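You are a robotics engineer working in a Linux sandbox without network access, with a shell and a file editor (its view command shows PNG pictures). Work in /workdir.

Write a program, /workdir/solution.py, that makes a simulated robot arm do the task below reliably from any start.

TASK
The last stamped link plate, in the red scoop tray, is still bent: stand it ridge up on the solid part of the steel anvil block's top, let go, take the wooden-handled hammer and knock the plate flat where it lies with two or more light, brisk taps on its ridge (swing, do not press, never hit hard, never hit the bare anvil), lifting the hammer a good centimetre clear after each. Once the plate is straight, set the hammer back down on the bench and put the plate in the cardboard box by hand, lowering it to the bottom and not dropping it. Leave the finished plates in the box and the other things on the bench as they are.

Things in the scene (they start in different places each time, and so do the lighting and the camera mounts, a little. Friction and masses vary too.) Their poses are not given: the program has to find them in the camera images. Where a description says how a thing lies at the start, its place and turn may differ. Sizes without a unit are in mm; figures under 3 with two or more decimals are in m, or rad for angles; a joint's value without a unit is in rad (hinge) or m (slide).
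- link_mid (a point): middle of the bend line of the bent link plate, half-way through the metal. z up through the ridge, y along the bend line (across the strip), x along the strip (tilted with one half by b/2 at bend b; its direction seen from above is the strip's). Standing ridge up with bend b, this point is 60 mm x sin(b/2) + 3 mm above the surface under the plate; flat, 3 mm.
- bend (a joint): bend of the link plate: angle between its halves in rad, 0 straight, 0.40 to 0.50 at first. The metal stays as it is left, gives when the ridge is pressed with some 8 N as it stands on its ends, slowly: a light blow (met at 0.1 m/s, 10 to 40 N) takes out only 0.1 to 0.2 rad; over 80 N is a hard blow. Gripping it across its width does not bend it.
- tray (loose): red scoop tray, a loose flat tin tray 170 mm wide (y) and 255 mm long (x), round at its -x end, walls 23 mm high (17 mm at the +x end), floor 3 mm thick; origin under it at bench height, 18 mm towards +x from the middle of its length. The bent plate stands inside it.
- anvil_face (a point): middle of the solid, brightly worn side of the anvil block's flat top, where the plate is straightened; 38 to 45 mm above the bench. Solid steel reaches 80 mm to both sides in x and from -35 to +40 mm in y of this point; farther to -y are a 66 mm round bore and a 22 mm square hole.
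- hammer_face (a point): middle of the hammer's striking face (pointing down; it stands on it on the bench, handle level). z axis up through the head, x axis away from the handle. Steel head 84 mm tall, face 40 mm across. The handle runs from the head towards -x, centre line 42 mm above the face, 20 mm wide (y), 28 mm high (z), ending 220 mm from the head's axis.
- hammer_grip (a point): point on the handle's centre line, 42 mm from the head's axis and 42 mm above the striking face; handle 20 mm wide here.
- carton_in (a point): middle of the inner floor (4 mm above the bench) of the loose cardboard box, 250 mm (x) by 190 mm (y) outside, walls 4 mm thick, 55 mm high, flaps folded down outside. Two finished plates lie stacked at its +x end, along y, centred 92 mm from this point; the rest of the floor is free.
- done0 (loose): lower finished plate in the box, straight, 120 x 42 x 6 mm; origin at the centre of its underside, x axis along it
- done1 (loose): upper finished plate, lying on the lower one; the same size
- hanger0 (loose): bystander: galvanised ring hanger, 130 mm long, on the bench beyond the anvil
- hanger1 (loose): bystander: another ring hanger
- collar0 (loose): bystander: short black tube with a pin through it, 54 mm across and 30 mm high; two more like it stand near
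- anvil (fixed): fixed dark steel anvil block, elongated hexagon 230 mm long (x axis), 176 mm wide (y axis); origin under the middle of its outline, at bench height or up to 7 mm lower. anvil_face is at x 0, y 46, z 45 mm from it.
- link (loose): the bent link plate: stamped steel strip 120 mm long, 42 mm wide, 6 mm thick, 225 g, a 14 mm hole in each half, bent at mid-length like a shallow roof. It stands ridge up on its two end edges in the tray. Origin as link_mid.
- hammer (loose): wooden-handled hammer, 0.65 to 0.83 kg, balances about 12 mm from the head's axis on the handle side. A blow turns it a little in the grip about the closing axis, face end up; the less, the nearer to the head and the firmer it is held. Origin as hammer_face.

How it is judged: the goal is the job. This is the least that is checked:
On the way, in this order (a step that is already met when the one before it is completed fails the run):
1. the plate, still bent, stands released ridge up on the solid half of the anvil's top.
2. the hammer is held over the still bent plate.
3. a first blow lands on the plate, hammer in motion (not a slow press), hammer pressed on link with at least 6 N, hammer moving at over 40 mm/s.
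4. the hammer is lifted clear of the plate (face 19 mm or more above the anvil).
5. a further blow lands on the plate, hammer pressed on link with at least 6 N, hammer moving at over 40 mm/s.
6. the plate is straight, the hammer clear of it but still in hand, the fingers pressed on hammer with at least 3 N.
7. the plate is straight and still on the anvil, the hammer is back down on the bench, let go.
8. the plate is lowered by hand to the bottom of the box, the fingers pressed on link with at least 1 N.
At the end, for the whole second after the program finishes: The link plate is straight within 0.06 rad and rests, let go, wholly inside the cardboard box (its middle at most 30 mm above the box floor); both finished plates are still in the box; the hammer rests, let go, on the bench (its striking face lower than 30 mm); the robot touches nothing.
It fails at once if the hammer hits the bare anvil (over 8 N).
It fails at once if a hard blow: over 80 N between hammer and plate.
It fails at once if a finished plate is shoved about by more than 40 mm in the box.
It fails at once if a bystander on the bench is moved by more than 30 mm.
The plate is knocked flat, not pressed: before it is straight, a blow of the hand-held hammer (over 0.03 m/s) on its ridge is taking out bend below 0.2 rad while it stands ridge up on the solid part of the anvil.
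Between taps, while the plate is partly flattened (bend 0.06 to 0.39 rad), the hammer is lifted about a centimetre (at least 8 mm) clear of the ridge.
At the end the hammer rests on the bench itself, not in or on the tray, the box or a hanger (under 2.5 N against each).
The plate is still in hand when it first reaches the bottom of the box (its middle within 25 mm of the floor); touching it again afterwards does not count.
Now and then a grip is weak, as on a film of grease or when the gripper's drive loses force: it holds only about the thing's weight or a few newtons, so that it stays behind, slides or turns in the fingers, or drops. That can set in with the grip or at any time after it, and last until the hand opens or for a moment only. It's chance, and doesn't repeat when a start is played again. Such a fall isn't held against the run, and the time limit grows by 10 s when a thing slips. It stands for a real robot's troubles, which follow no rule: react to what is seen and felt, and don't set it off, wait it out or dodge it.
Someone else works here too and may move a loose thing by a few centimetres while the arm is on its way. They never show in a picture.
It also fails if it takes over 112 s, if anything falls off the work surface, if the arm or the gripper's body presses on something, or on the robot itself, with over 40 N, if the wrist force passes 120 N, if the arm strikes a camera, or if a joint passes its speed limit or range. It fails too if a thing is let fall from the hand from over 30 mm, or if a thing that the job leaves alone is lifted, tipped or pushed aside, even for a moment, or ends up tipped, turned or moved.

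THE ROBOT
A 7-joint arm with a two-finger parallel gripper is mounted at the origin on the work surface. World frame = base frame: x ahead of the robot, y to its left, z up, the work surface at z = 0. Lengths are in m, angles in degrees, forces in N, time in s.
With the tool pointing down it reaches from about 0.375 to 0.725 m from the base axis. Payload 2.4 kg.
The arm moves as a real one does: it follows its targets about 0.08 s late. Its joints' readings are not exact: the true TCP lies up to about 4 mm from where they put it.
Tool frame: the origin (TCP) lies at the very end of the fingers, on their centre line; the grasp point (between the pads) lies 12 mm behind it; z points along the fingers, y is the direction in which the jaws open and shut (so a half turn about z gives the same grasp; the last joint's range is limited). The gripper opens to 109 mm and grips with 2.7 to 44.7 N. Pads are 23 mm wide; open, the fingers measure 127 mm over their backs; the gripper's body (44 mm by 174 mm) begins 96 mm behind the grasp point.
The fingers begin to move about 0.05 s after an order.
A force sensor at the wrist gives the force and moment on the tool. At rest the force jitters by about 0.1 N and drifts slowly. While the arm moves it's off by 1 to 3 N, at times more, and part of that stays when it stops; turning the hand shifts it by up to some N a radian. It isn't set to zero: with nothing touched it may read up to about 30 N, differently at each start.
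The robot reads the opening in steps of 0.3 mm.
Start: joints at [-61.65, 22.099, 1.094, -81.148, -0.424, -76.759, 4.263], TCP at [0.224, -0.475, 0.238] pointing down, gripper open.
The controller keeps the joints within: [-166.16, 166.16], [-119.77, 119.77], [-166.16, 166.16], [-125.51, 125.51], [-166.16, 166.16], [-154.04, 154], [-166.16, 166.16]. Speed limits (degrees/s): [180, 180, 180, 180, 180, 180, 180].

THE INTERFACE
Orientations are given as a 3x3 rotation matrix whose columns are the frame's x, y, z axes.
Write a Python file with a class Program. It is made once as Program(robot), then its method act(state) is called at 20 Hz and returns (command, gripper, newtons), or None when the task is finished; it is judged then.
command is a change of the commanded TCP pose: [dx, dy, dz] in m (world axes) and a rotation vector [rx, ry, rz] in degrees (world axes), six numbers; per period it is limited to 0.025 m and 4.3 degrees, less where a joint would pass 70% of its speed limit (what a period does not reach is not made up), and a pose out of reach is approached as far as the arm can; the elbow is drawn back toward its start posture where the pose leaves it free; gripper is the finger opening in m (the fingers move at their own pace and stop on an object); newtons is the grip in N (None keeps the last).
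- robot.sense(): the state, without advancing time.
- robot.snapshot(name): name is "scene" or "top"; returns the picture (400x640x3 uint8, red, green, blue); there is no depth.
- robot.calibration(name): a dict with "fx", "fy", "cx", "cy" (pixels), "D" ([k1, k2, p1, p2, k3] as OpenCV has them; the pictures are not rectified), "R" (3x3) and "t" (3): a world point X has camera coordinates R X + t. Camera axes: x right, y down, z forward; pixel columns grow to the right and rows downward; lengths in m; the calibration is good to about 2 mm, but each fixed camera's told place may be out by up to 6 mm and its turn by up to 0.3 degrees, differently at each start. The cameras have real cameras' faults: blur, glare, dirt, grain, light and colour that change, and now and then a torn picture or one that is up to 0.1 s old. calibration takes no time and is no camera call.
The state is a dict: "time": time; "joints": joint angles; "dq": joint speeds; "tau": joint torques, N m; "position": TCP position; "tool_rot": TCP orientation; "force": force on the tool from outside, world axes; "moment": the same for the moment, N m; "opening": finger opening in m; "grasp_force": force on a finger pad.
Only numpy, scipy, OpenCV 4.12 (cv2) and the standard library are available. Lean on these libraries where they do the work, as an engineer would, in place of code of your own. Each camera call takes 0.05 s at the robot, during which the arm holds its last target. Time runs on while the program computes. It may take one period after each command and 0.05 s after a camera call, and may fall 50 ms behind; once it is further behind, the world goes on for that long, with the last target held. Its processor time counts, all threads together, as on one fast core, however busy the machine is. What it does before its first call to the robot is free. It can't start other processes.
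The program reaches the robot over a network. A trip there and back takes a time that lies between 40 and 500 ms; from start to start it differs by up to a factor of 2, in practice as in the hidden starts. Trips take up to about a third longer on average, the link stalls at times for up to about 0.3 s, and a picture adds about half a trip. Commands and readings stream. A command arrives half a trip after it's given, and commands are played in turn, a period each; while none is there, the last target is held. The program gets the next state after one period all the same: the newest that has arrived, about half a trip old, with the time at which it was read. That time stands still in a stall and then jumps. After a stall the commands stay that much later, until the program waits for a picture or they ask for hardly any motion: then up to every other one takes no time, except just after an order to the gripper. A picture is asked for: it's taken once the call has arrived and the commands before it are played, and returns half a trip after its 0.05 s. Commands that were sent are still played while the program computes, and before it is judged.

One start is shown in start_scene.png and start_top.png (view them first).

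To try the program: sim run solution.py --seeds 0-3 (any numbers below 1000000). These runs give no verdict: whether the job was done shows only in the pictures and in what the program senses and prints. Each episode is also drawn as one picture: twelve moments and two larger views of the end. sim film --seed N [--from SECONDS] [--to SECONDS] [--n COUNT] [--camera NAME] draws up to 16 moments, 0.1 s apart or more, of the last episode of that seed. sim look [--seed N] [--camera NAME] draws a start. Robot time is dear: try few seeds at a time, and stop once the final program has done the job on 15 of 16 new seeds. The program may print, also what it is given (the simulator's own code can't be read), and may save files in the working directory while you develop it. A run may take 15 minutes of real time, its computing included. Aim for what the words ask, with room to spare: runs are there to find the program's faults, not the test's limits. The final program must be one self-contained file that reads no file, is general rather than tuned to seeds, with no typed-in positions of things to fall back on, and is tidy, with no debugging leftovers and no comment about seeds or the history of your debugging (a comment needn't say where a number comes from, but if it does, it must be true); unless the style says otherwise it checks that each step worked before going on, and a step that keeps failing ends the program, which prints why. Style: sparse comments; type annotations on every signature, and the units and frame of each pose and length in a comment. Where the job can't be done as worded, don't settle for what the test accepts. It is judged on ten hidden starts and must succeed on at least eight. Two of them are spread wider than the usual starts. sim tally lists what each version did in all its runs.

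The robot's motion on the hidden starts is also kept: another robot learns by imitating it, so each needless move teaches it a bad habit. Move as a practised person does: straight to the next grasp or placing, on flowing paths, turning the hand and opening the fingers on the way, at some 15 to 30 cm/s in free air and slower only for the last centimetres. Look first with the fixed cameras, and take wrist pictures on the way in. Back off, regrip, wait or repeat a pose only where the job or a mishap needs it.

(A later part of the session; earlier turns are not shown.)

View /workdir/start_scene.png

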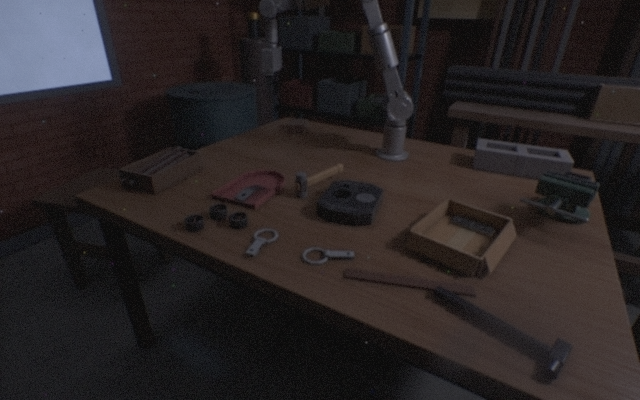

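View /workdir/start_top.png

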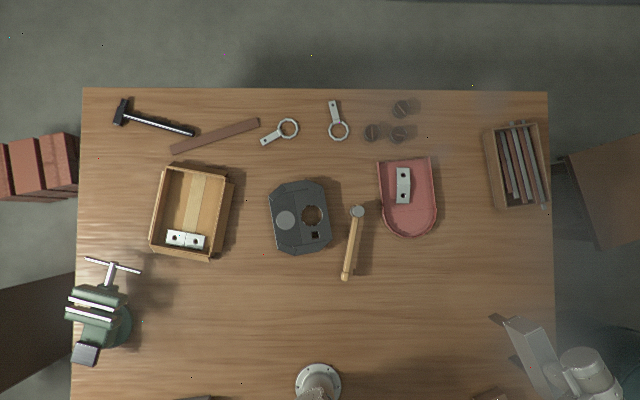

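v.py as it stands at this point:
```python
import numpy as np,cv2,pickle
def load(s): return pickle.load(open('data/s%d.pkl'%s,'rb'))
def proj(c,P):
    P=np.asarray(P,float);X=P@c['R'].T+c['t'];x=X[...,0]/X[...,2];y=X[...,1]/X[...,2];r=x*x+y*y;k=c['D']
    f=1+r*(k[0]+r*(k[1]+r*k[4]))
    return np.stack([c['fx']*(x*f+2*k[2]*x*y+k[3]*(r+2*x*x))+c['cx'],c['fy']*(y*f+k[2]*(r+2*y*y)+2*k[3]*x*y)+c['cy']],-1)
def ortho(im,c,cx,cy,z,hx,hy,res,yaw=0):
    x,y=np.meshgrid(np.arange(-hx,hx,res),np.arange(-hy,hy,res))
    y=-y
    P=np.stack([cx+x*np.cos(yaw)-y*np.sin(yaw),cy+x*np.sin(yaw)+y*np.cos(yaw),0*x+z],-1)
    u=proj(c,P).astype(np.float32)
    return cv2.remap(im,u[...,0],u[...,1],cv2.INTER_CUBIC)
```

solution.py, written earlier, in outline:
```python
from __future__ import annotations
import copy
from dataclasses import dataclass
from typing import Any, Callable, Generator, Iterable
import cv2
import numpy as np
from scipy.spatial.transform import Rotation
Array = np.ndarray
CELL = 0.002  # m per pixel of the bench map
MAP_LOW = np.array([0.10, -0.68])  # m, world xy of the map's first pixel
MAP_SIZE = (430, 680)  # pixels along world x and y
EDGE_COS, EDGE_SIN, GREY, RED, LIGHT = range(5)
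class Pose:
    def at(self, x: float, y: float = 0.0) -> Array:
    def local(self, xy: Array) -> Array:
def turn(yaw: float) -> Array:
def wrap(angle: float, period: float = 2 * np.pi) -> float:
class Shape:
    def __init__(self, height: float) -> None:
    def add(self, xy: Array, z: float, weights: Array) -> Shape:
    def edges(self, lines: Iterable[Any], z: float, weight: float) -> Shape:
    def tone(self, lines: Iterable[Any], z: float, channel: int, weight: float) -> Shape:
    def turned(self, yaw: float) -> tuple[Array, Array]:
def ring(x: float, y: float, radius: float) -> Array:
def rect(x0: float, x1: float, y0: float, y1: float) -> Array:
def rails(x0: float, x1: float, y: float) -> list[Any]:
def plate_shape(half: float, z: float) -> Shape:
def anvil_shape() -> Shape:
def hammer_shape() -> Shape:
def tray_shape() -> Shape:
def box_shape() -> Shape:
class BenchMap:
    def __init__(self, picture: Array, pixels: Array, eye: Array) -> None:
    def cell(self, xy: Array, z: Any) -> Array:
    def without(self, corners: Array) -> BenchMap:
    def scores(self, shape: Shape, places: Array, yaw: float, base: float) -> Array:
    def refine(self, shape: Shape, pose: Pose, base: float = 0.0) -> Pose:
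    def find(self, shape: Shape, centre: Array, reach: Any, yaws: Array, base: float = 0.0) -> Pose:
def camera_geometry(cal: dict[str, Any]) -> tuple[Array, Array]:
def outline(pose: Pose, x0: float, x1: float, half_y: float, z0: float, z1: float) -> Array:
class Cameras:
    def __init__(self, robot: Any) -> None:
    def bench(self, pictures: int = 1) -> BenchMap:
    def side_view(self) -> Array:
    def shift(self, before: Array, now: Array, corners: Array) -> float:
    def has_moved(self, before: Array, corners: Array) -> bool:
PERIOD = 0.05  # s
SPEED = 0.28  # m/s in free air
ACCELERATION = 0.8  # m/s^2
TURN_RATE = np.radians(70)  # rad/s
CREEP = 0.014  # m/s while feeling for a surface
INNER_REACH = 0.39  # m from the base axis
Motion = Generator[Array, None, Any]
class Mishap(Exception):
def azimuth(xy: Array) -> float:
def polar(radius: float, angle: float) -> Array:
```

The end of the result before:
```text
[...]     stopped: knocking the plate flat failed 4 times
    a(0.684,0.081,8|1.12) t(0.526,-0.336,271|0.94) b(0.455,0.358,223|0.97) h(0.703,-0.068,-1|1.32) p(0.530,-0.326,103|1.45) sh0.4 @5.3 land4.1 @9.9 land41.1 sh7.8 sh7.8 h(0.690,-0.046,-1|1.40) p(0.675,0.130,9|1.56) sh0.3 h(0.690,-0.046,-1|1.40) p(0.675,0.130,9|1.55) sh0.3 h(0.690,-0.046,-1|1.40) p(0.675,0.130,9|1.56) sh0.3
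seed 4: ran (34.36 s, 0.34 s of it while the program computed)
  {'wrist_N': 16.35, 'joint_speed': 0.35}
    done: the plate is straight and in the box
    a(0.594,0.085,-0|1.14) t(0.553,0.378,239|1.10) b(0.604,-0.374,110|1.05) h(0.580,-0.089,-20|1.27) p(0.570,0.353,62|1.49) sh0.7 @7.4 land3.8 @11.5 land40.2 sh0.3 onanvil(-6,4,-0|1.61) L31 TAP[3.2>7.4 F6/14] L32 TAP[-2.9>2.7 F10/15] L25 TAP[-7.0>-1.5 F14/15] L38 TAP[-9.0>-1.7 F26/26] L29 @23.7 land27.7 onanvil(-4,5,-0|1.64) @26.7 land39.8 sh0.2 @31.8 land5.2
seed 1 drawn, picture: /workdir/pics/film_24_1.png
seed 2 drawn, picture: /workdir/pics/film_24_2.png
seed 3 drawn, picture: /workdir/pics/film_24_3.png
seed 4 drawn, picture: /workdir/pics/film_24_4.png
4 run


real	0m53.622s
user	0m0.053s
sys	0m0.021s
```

```bash
cd /workdir; cat > pv.py <<'E'
import pickle,cv2,numpy as np,sys
d=pickle.load(open('runs/%s.pkl'%sys.argv[1],'rb'));T=[];last=None
t0=float(sys.argv[2]) if len(sys.argv)>2 else -1
for n,t,im in d['pics']:
    if (n,t)==last or t<t0: continue
    last=(n,t);a=im[70:370,100:540] if n=='top' else np.clip(im[90:290,150:443]*(90/im[150:300,200:500].mean()),0,255).astype(np.uint8)
    a=cv2.resize(a,(616,420),interpolation=cv2.INTER_CUBIC);cv2.putText(a,'%s %.1f'%(n,t),(5,18),0,.6,(255,255,0));T.append(a)
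T=T[:12];T+=[T[0]*0]*(-len(T)%3)
cv2.imwrite('z.png',np.vstack([np.hstack(T[i:i+3]) for i in range(0,len(T),3)])[...,::-1])
E
python3 pv.py 3; python3 - <<'E'
import pickle,numpy as np,matplotlib
E
python3 - <<'E'
import pickle,numpy as np
L=pickle.load(open('runs/1.pkl','rb'))['log']
for a,b in list(zip(L,L[2:]))[::3]: print('%.2f v%.0f z%.0f y%.0f o%.0f'%(b['time'],np.linalg.norm(b['position']-a['position'])/max(b['time']-a['time'],1e-3)*1e3,b['position'][2]*1e3,np.degrees(b['yaw']),b['opening']*1e3),end=' | ')
E
```

View /workdir/z.png

```text
1.87 v1 z239 y-64 o109 | 2.01 v0 z239 y-62 o109 | 2.17 v12 z238 y-57 o102 | 2.32 v136 z232 y-51 o81 | 2.47 v151 z224 y-43 o72 | 2.62 v85 z218 y-35 o72 | 2.76 v136 z210 y-26 o72 | 2.92 v146 z202 y-16 o72 | 3.07 v131 z195 y-6 o72 | 3.21 v134 z187 y4 o72 | 3.36 v134 z180 y13 o72 | 3.52 v133 z171 y22 o72 | 3.67 v131 z162 y29 o72 | 3.81 v119 z155 y35 o72 | 3.96 v122 z147 y40 o72 | 4.12 v134 z137 y42 o72 | 4.27 v135 z126 y43 o72 | 4.40 v139 z115 y43 o72 | 4.57 v149 z98 y43 o72 | 5.12 v58 z63 y43 o72 | 5.28 v14 z63 y43 o72 | 5.42 v26 z61 y43 o72 | 5.58 v119 z45 y43 o72 | 5.72 v143 z25 y43 o72 | 5.88 v69 z12 y43 o72 | 6.02 v12 z10 y43 o72 | 6.17 v15 z8 y43 o72 | 6.29 v16 z6 y43 o72 | 6.47 v6 z4 y43 o72 | 6.62 v2 z4 y43 o72 | 6.76 v0 z4 y43 o72 | 6.92 v1 z4 y43 o72 | 7.08 v1 z4 y43 o72 | 7.22 v9 z4 y43 o57 | 7.38 v3 z4 y43 o42 | 7.53 v0 z4 y43 o42 | 7.67 v1 z4 y43 o42 | 7.83 v16 z6 y43 o42 | 7.97 v161 z25 y43 o42 | 8.12 v270 z63 y41 o42 | 8.23 v266 z92 y39 o42 | 8.42 v328 z117 y37 o42 | 8.57 v299 z120 y34 o42 | 8.73 v278 z120 y31 o42 | 8.85 v282 z120 y28 o42 | 9.00 v283 z120 y25 o42 | 9.18 v281 z120 y21 o42 | 9.32 v278 z121 y18 o42 | 9.46 v281 z121 y16 o42 | 9.62 v281 z121 y13 o42 | 9.78 v281 z121 y12 o42 | 9.93 v279 z121 y11 o42 | 10.06 v277 z121 y10 o42 | 10.21 v283 z117 y10 o42 | 10.36 v263 z100 y10 o42 | 10.53 v172 z72 y10 o42 | 10.68 v99 z55 y10 o42 | 10.82 v33 z50 y10 o42 | 10.97 v15 z48 y10 o42 | 11.12 v11 z46 y10 o42 | 11.28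 v1 z46 y10 o42 | 11.43 v0 z46 y10 o42 | 11.57 v1 z46 y10 o42 | 11.68 v0 z46 y10 o42 | 11.87 v59 z47 y10 o61 | 12.03 v86 z48 y10 o64 | 12.17 v157 z65 y9 o64 | 12.32 v254 z95 y7 o64 | 12.46 v296 z104 y6 o64 | 12.62 v284 z105 y5 o64 | 12.74 v281 z105 y4 o64 | 12.92 v254 z105 y4 o64 | 13.52 v38 z101 y4 o64 | 13.66 v0 z101 y4 o64 | 13.80 v39 z97 y4 o64 | 13.96 v145 z77 y4 o64 | 14.07 v152 z59 y4 o64 | 14.22 v120 z39 y4 o64 | 14.41 v42 z30 y4 o64 | 15.39 v2 z29 y4 o20 | 15.53 v0 z29 y4 o20 | 15.69 v0 z29 y4 o20 | 15.84 v61 z31 y4 o20 | 15.99 v199 z55 y4 o20 | 16.16 v269 z99 y4 o20 | 16.30 v283 z121 y4 o20 | 16.45 v336 z127 y4 o20 | 16.60 v269 z127 y4 o20 | 16.72 v274 z127 y4 o20 | 16.90 v204 z128 y4 o20 | 17.05 v101 z127 y4 o20 | 17.20 v27 z126 y4 o20 | 17.34 v7 z125 y4 o20 | 17.49 v2 z125 y4 o20 | 17.65 v3 z125 y4 o20 | 17.80 v79 z116 y4 o20 | 17.93 v106 z103 y4 o20 | 18.10 v65 z90 y4 o20 | 18.23 v22 z89 y4 o20 | 18.38 v116 z103 y4 o20 | 18.53 v13 z110 y4 o20 | 18.70 v3 z110 y4 o20 | 18.85 v3 z110 y4 o20 | 19.00 v58 z105 y4 o20 | 19.14 v114 z90 y4 o20 | 19.30 v26 z84 y4 o20 | 19.44 v94 z92 y4 o20 | 19.59 v69 z105 y4 o20 | 19.75 v8 z105 y4 o20 | 19.90 v4 z105 y4 o20 | 20.05 v30 z104 y4 o20 | 20.20 v110 z90 y4 o20 | 20.35 v59 z80 y4 o20 | 20.50 v83 z84 y4 o20 | 20.65 v113 z99 y4 o20 | 20.79 v10 z100 y4 o20 | 20.93 v3 z101 y4 o20 | 21.07 v4 z101 y4 o20 | 21.25 v90 z91 y4 o20 | 21.37 v96 z79 y4 o20 | 21.52 v24 z81 y4 o20 | 21.68 v112 z97 y4 o20 | 21.85 v11 z99 y4 o20 | 21.99 v4 z99 y4 o20 | 22.16 v12 z101 y4 o20 | 22.30 v111 z113 y4 o20 | 22.44 v232 z126 y4 o20 | 22.60 v300 z131 y4 o20 | 22.75 v291 z132 y4 o20 | 22.90 v287 z133 y4 o20 | 23.05 v283 z121 y4 o20 | 23.19 v268 z92 y4 o20 | 23.34 v207 z61 y4 o20 | 23.48 v114 z44 y4 o20 | 23.63 v46 z35 y4 o20 | 23.80 v25 z33 y4 o20 | 23.95 v22 z30 y4 o20 | 24.09 v8 z29 y4 o20 | 24.25 v7 z29 y4 o20 | 24.41 v1 z29 y4 o20 | 24.98 v3 z29 y4 o63 | 25.12 v3 z29 y4 o64 | 25.27 v28 z31 y4 o70 | 25.42 v96 z44 y5 o72 | 25.57 v232 z77 y7 o72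 | 25.73 v241 z110 y8 o72 | 25.87 v336 z119 y10 o72 | 26.00 v272 z123 y11 o72 | 26.14 v277 z123 y11 o72 | 26.32 v283 z115 y11 o72 | 26.48 v235 z92 y11 o72 | 26.62 v152 z67 y11 o72 | 26.77 v82 z54 y11 o72 | 26.80 v0 z52 y11 o72 | 27.07 v15 z48 y11 o72 | 27.21 v17 z46 y11 o72 | 27.37 v2 z46 y11 o72 | 27.52 v2 z46 y11 o72 | 27.68 v1 z46 y11 o72 | 27.82 v2 z46 y11 o72 | 27.98 v22 z46 y11 o67 | 28.12 v46 z46 y11 o47 | 28.27 v0 z46 y11 o42 | 28.42 v0 z46 y11 o42 | 28.57 v0 z46 y12 o42 | 28.72 v79 z52 y16 o42 | 28.88 v220 z83 y21 o42 | 29.02 v263 z110 y29 o42 | 29.18 v339 z117 y36 o42 | 29.32 v271 z120 y43 o42 | 29.47 v279 z121 y49 o42 | 29.62 v279 z121 y53 o42 | 29.77 v279 z119 y54 o42 | 29.93 v220 z111 y54 o42 | 30.50 v43 z86 y54 o42 | 30.66 v13 z85 y54 o42 | 30.82 v58 z79 y54 o42 | 30.94 v170 z60 y54 o42 | 31.11 v175 z33 y54 o42 | 31.27 v95 z14 y54 o42 | 31.40 v23 z10 y54 o42 | 31.57 v13 z9 y54 o42 | 31.73 v16 z6 y54 o42 | 31.86 v4 z5 y54 o42 | 32.02 v1 z5 y54 o42 | 32.16 v0 z5 y54 o42 | 32.31 v1 z5 y54 o42 | 32.48 v14 z5 y54 o46 | 32.60 v10 z6 y54 o60 | 32.76 v18 z7 y54 o62 | 32.91 v161 z26 y54 o62 | 33.07 v228 z62 y54 o62 | 
Traceback (most recent call last):
  File "<stdin>", line 1, in <module>
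ModuleNotFoundError: No module named 'matplotlib'
```

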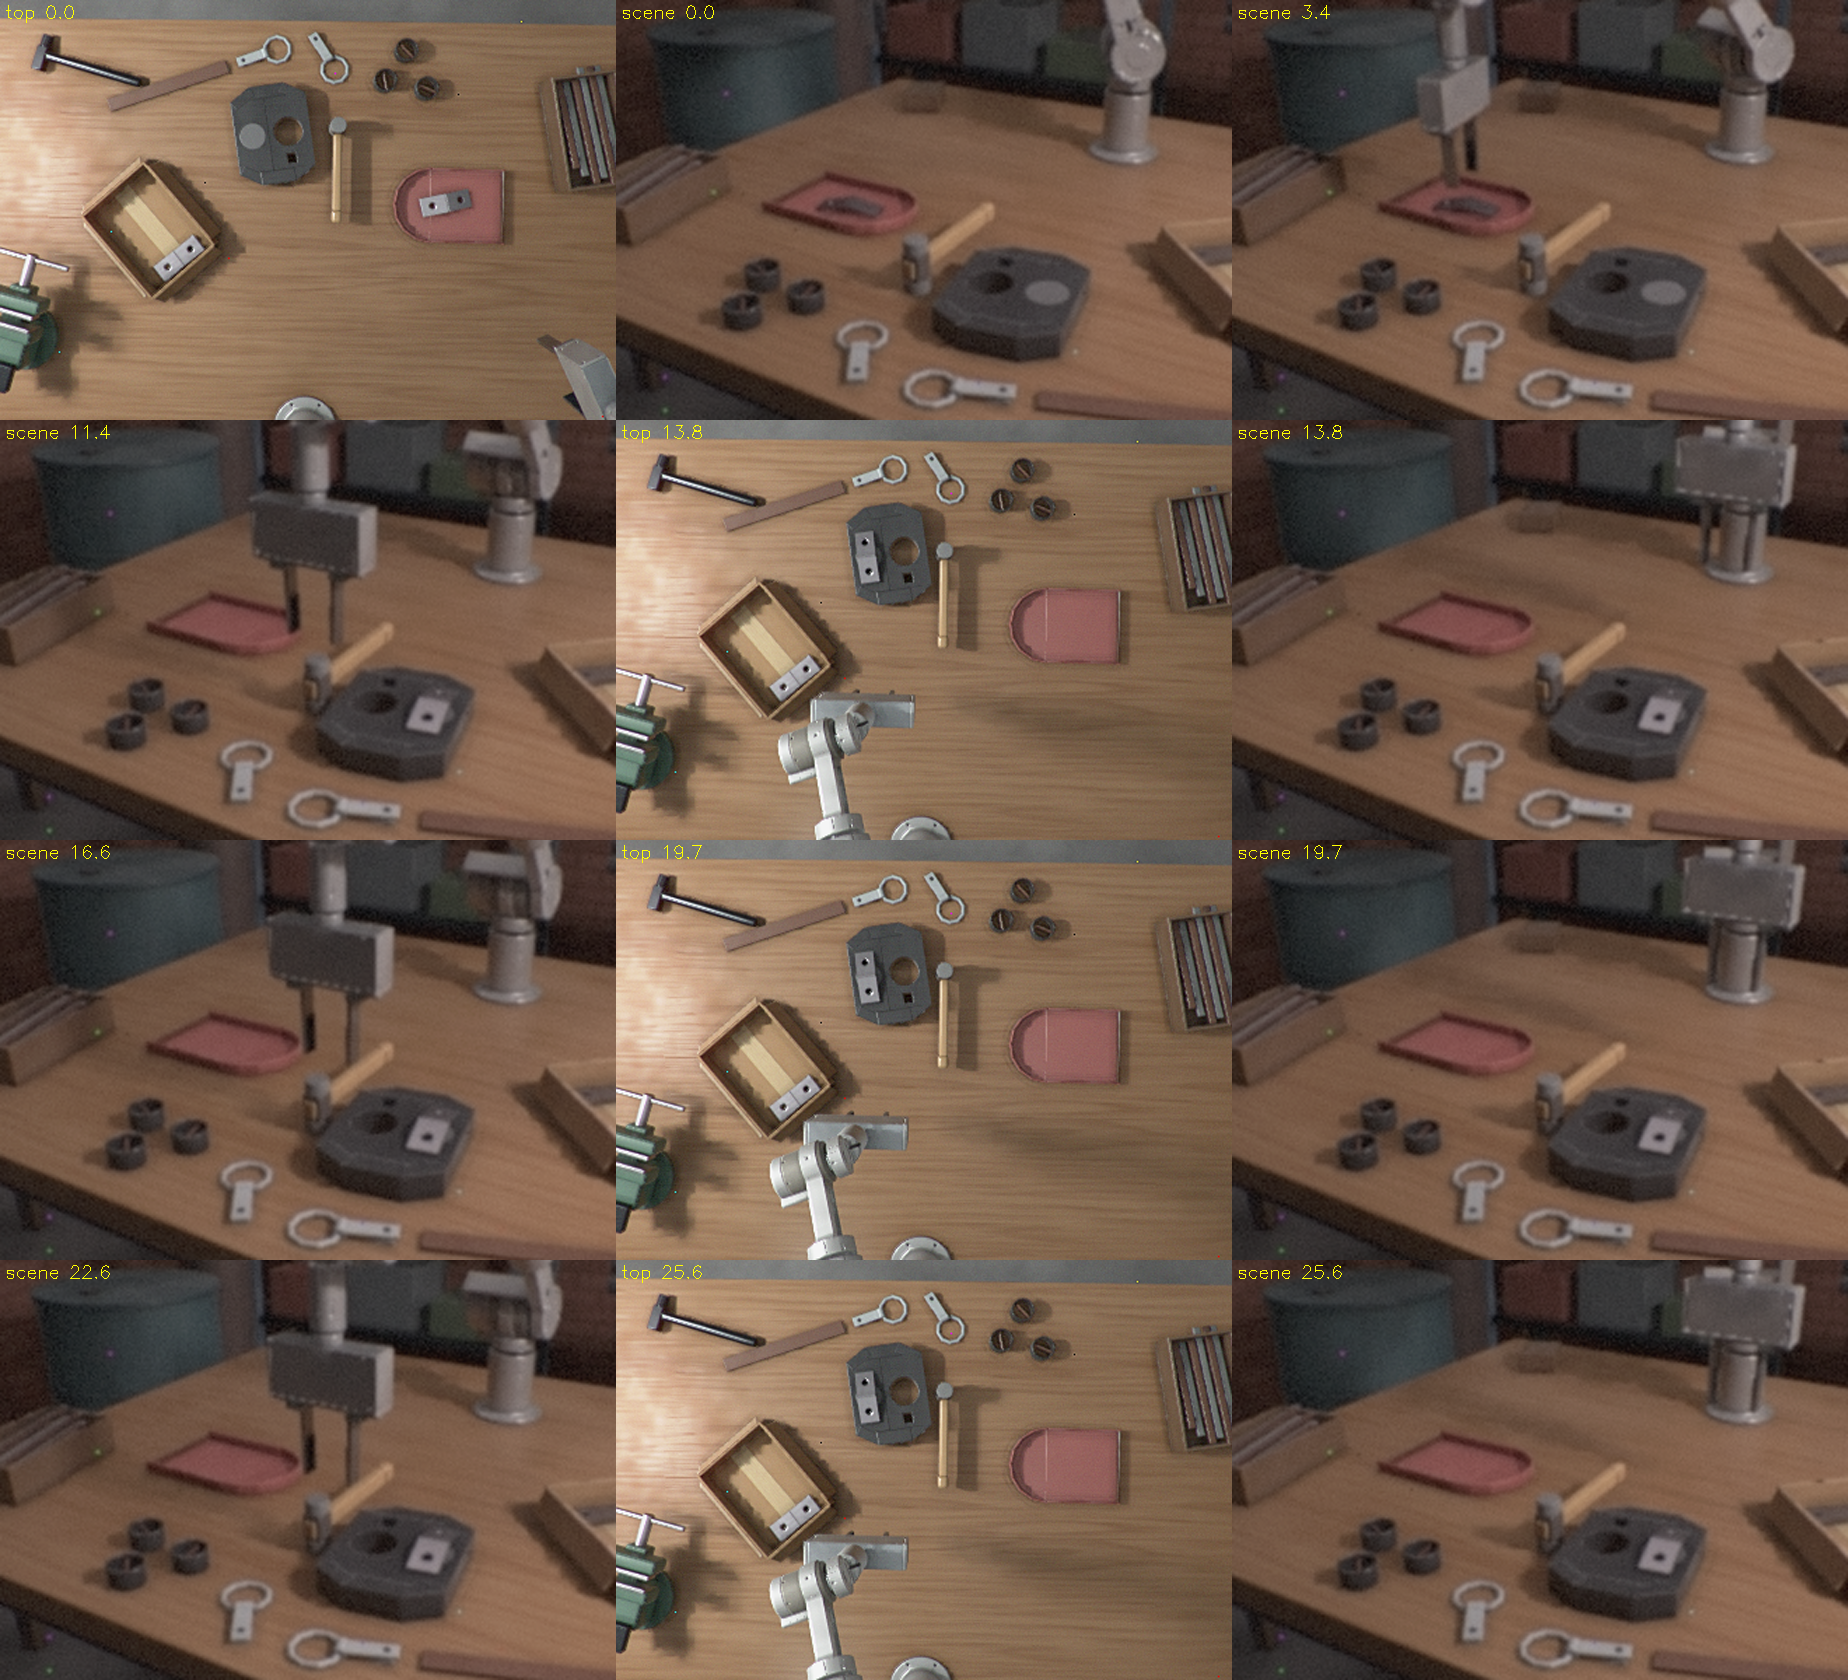

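```bash
cd /workdir; cat > t2.py <<'E'
from v import *
import solution as S
ims=[]
for s in range(16):
    d=load(s);S.MAP_LOW=np.array([-.2,-.68]);m=S.BenchMap(d['top'],*S.camera_geometry(d['top_cal']))
    a=np.radians(np.linspace(-100,100,40));sh=S.Shape(12).edges([np.c_[73*np.cos(a),73*np.sin(a)]],12,1).tone([np.c_[66*np.cos(a),66*np.sin(a)]],12,S.GREY,.3).tone([np.c_[80*np.cos(a),80*np.sin(a)]],12,S.GREY,-.3)
    p=m.find(sh,np.zeros(2),.02,[0.]);print(s,(p.xy*1e3).round(1),round(p.score,2))
    ims.append(ortho(d['top'],d['top_cal'],0,0,.012,.1,.1,.0008))
cv2.imwrite('z.png',np.vstack([np.hstack(ims[i:i+6]) for i in(0,6)])[...,::-1])
E
python3 t2.py; cat > t3.py <<'E'
from v import *
import solution as S
class R:
    def snapshot(s,n): return s.im
    def calibration(s,n): return s.cal[n]
for seed,h in((2,(.646,-.082,-14)),(3,(.703,-.068,-1)),(1,(.663,-.009,4)),(4,(.58,-.089,-20))):
    d=pickle.load(open('runs/%d.pkl'%seed,'rb'));r=R();r.cal=d['cal'];C=S.Cameras(r);sc=[p[2] for p in d['pics'] if p[0]=='scene']
    r.im=sc[0];b=C.side_view();P=S.Pose(np.array(h[:2]),np.radians(h[2]))
    for k in (2,3) if seed in(2,3) else (2,):
      r.im=sc[k];n=C.side_view()
      for blk in ((-.1,.03,.03,0,.084),(-.2,.025,.025,.03,.084)):
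        cor=S.outline(P,*blk);im=proj(r.cal['scene'],cor);hull=cv2.convexHull(im.round().astype(np.int32));x,y,w,hh=cv2.boundingRect(hull)
        mask=cv2.fillConvexPoly(np.zeros((hh,w),np.uint8),hull-(x,y),1)
        mt=cv2.matchTemplate(n[y-14:y+hh+14,x-14:x+w+14],b[y:y+hh,x:x+w],cv2.TM_CCOEFF_NORMED,mask=mask)
        mt=cv2.resize(mt,None,fx=9,fy=9,interpolation=cv2.INTER_CUBIC);_,best,_,pk=cv2.minMaxLoc(mt);px=(np.array(pk)-4)/9-14
        c=cor.mean(0);J=np.array([proj(r.cal['scene'],c+e*.01)-proj(r.cal['scene'],c) for e in np.eye(3)[:2]]).T/10
        print(seed,blk[0],px.round(1),np.linalg.solve(J,px).round(1),round(best,2))
    t=[p[2].astype(float) for p in d['pics'] if p[0]=='top'][:3];print([np.abs(a-np.median(t,0)).mean((1,2)).max().round(1) for a in t])
E
python3 t3.py
```

View /workdir/z.png

```text
0 [1.3 3.4] 1.5
1 [1.9 6.1] 1.43
2 [3.8 2.9] 1.41
3 [ 0.  -3.1] 1.48
4 [1.5 4.4] 1.48
5 [3.8 2.9] 1.43
6 [ 1.4 -2.4] 1.39
7 [ 1.7 -2.5] 1.48
8 [-0.3 -1.9] 1.47
9 [7.4 6.3] 1.33
10 [-1.7  3.4] 1.48
11 [-4.1  1.5] 1.45
12 [2.9 7. ] 1.45
13 [6.9 6.5] 1.33
14 [2.1 3.6] 1.46
15 [ 1.1 -0.1] 1.46
2 -0.1 [-5.6  1.7] [19.  -8.8] 0.94
2 -0.2 [-5.4  1.4] [18.6 -9.5] 0.88
2 -0.1 [-5.6  1.7] [19.  -8.8] 0.93
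2 -0.2 [-5.4  1.4] [18.6 -9.5] 0.87
[np.float64(9.0), np.float64(7.4), np.float64(8.0)]
3 -0.1 [ 7.8 -0.4] [-14.2  19.4] 0.68
3 -0.2 [ 8.1 -0.4] [-15.3  20.9] 0.91
3 -0.1 [ 7.8 -0.4] [-14.2  19.4] 0.68
3 -0.2 [ 8.1 -0.4] [-15.3  20.9] 0.9
[np.float64(2.6), np.float64(2.7), np.float64(2.5)]
1 -0.1 [-0.2  0.3] [2.2 0.5] 0.93
1 -0.2 [-0.1  0.3] [2.3 0.8] 0.89
[np.float64(1.7), np.float64(2.0), np.float64(1.7)]
4 -0.1 [-0.1  0.1] [1.  0.1] 0.96
4 -0.2 [-0.1  0.2] [1.9 0.6] 0.95
[np.float64(6.9), np.float64(8.2), np.float64(6.7)]
```

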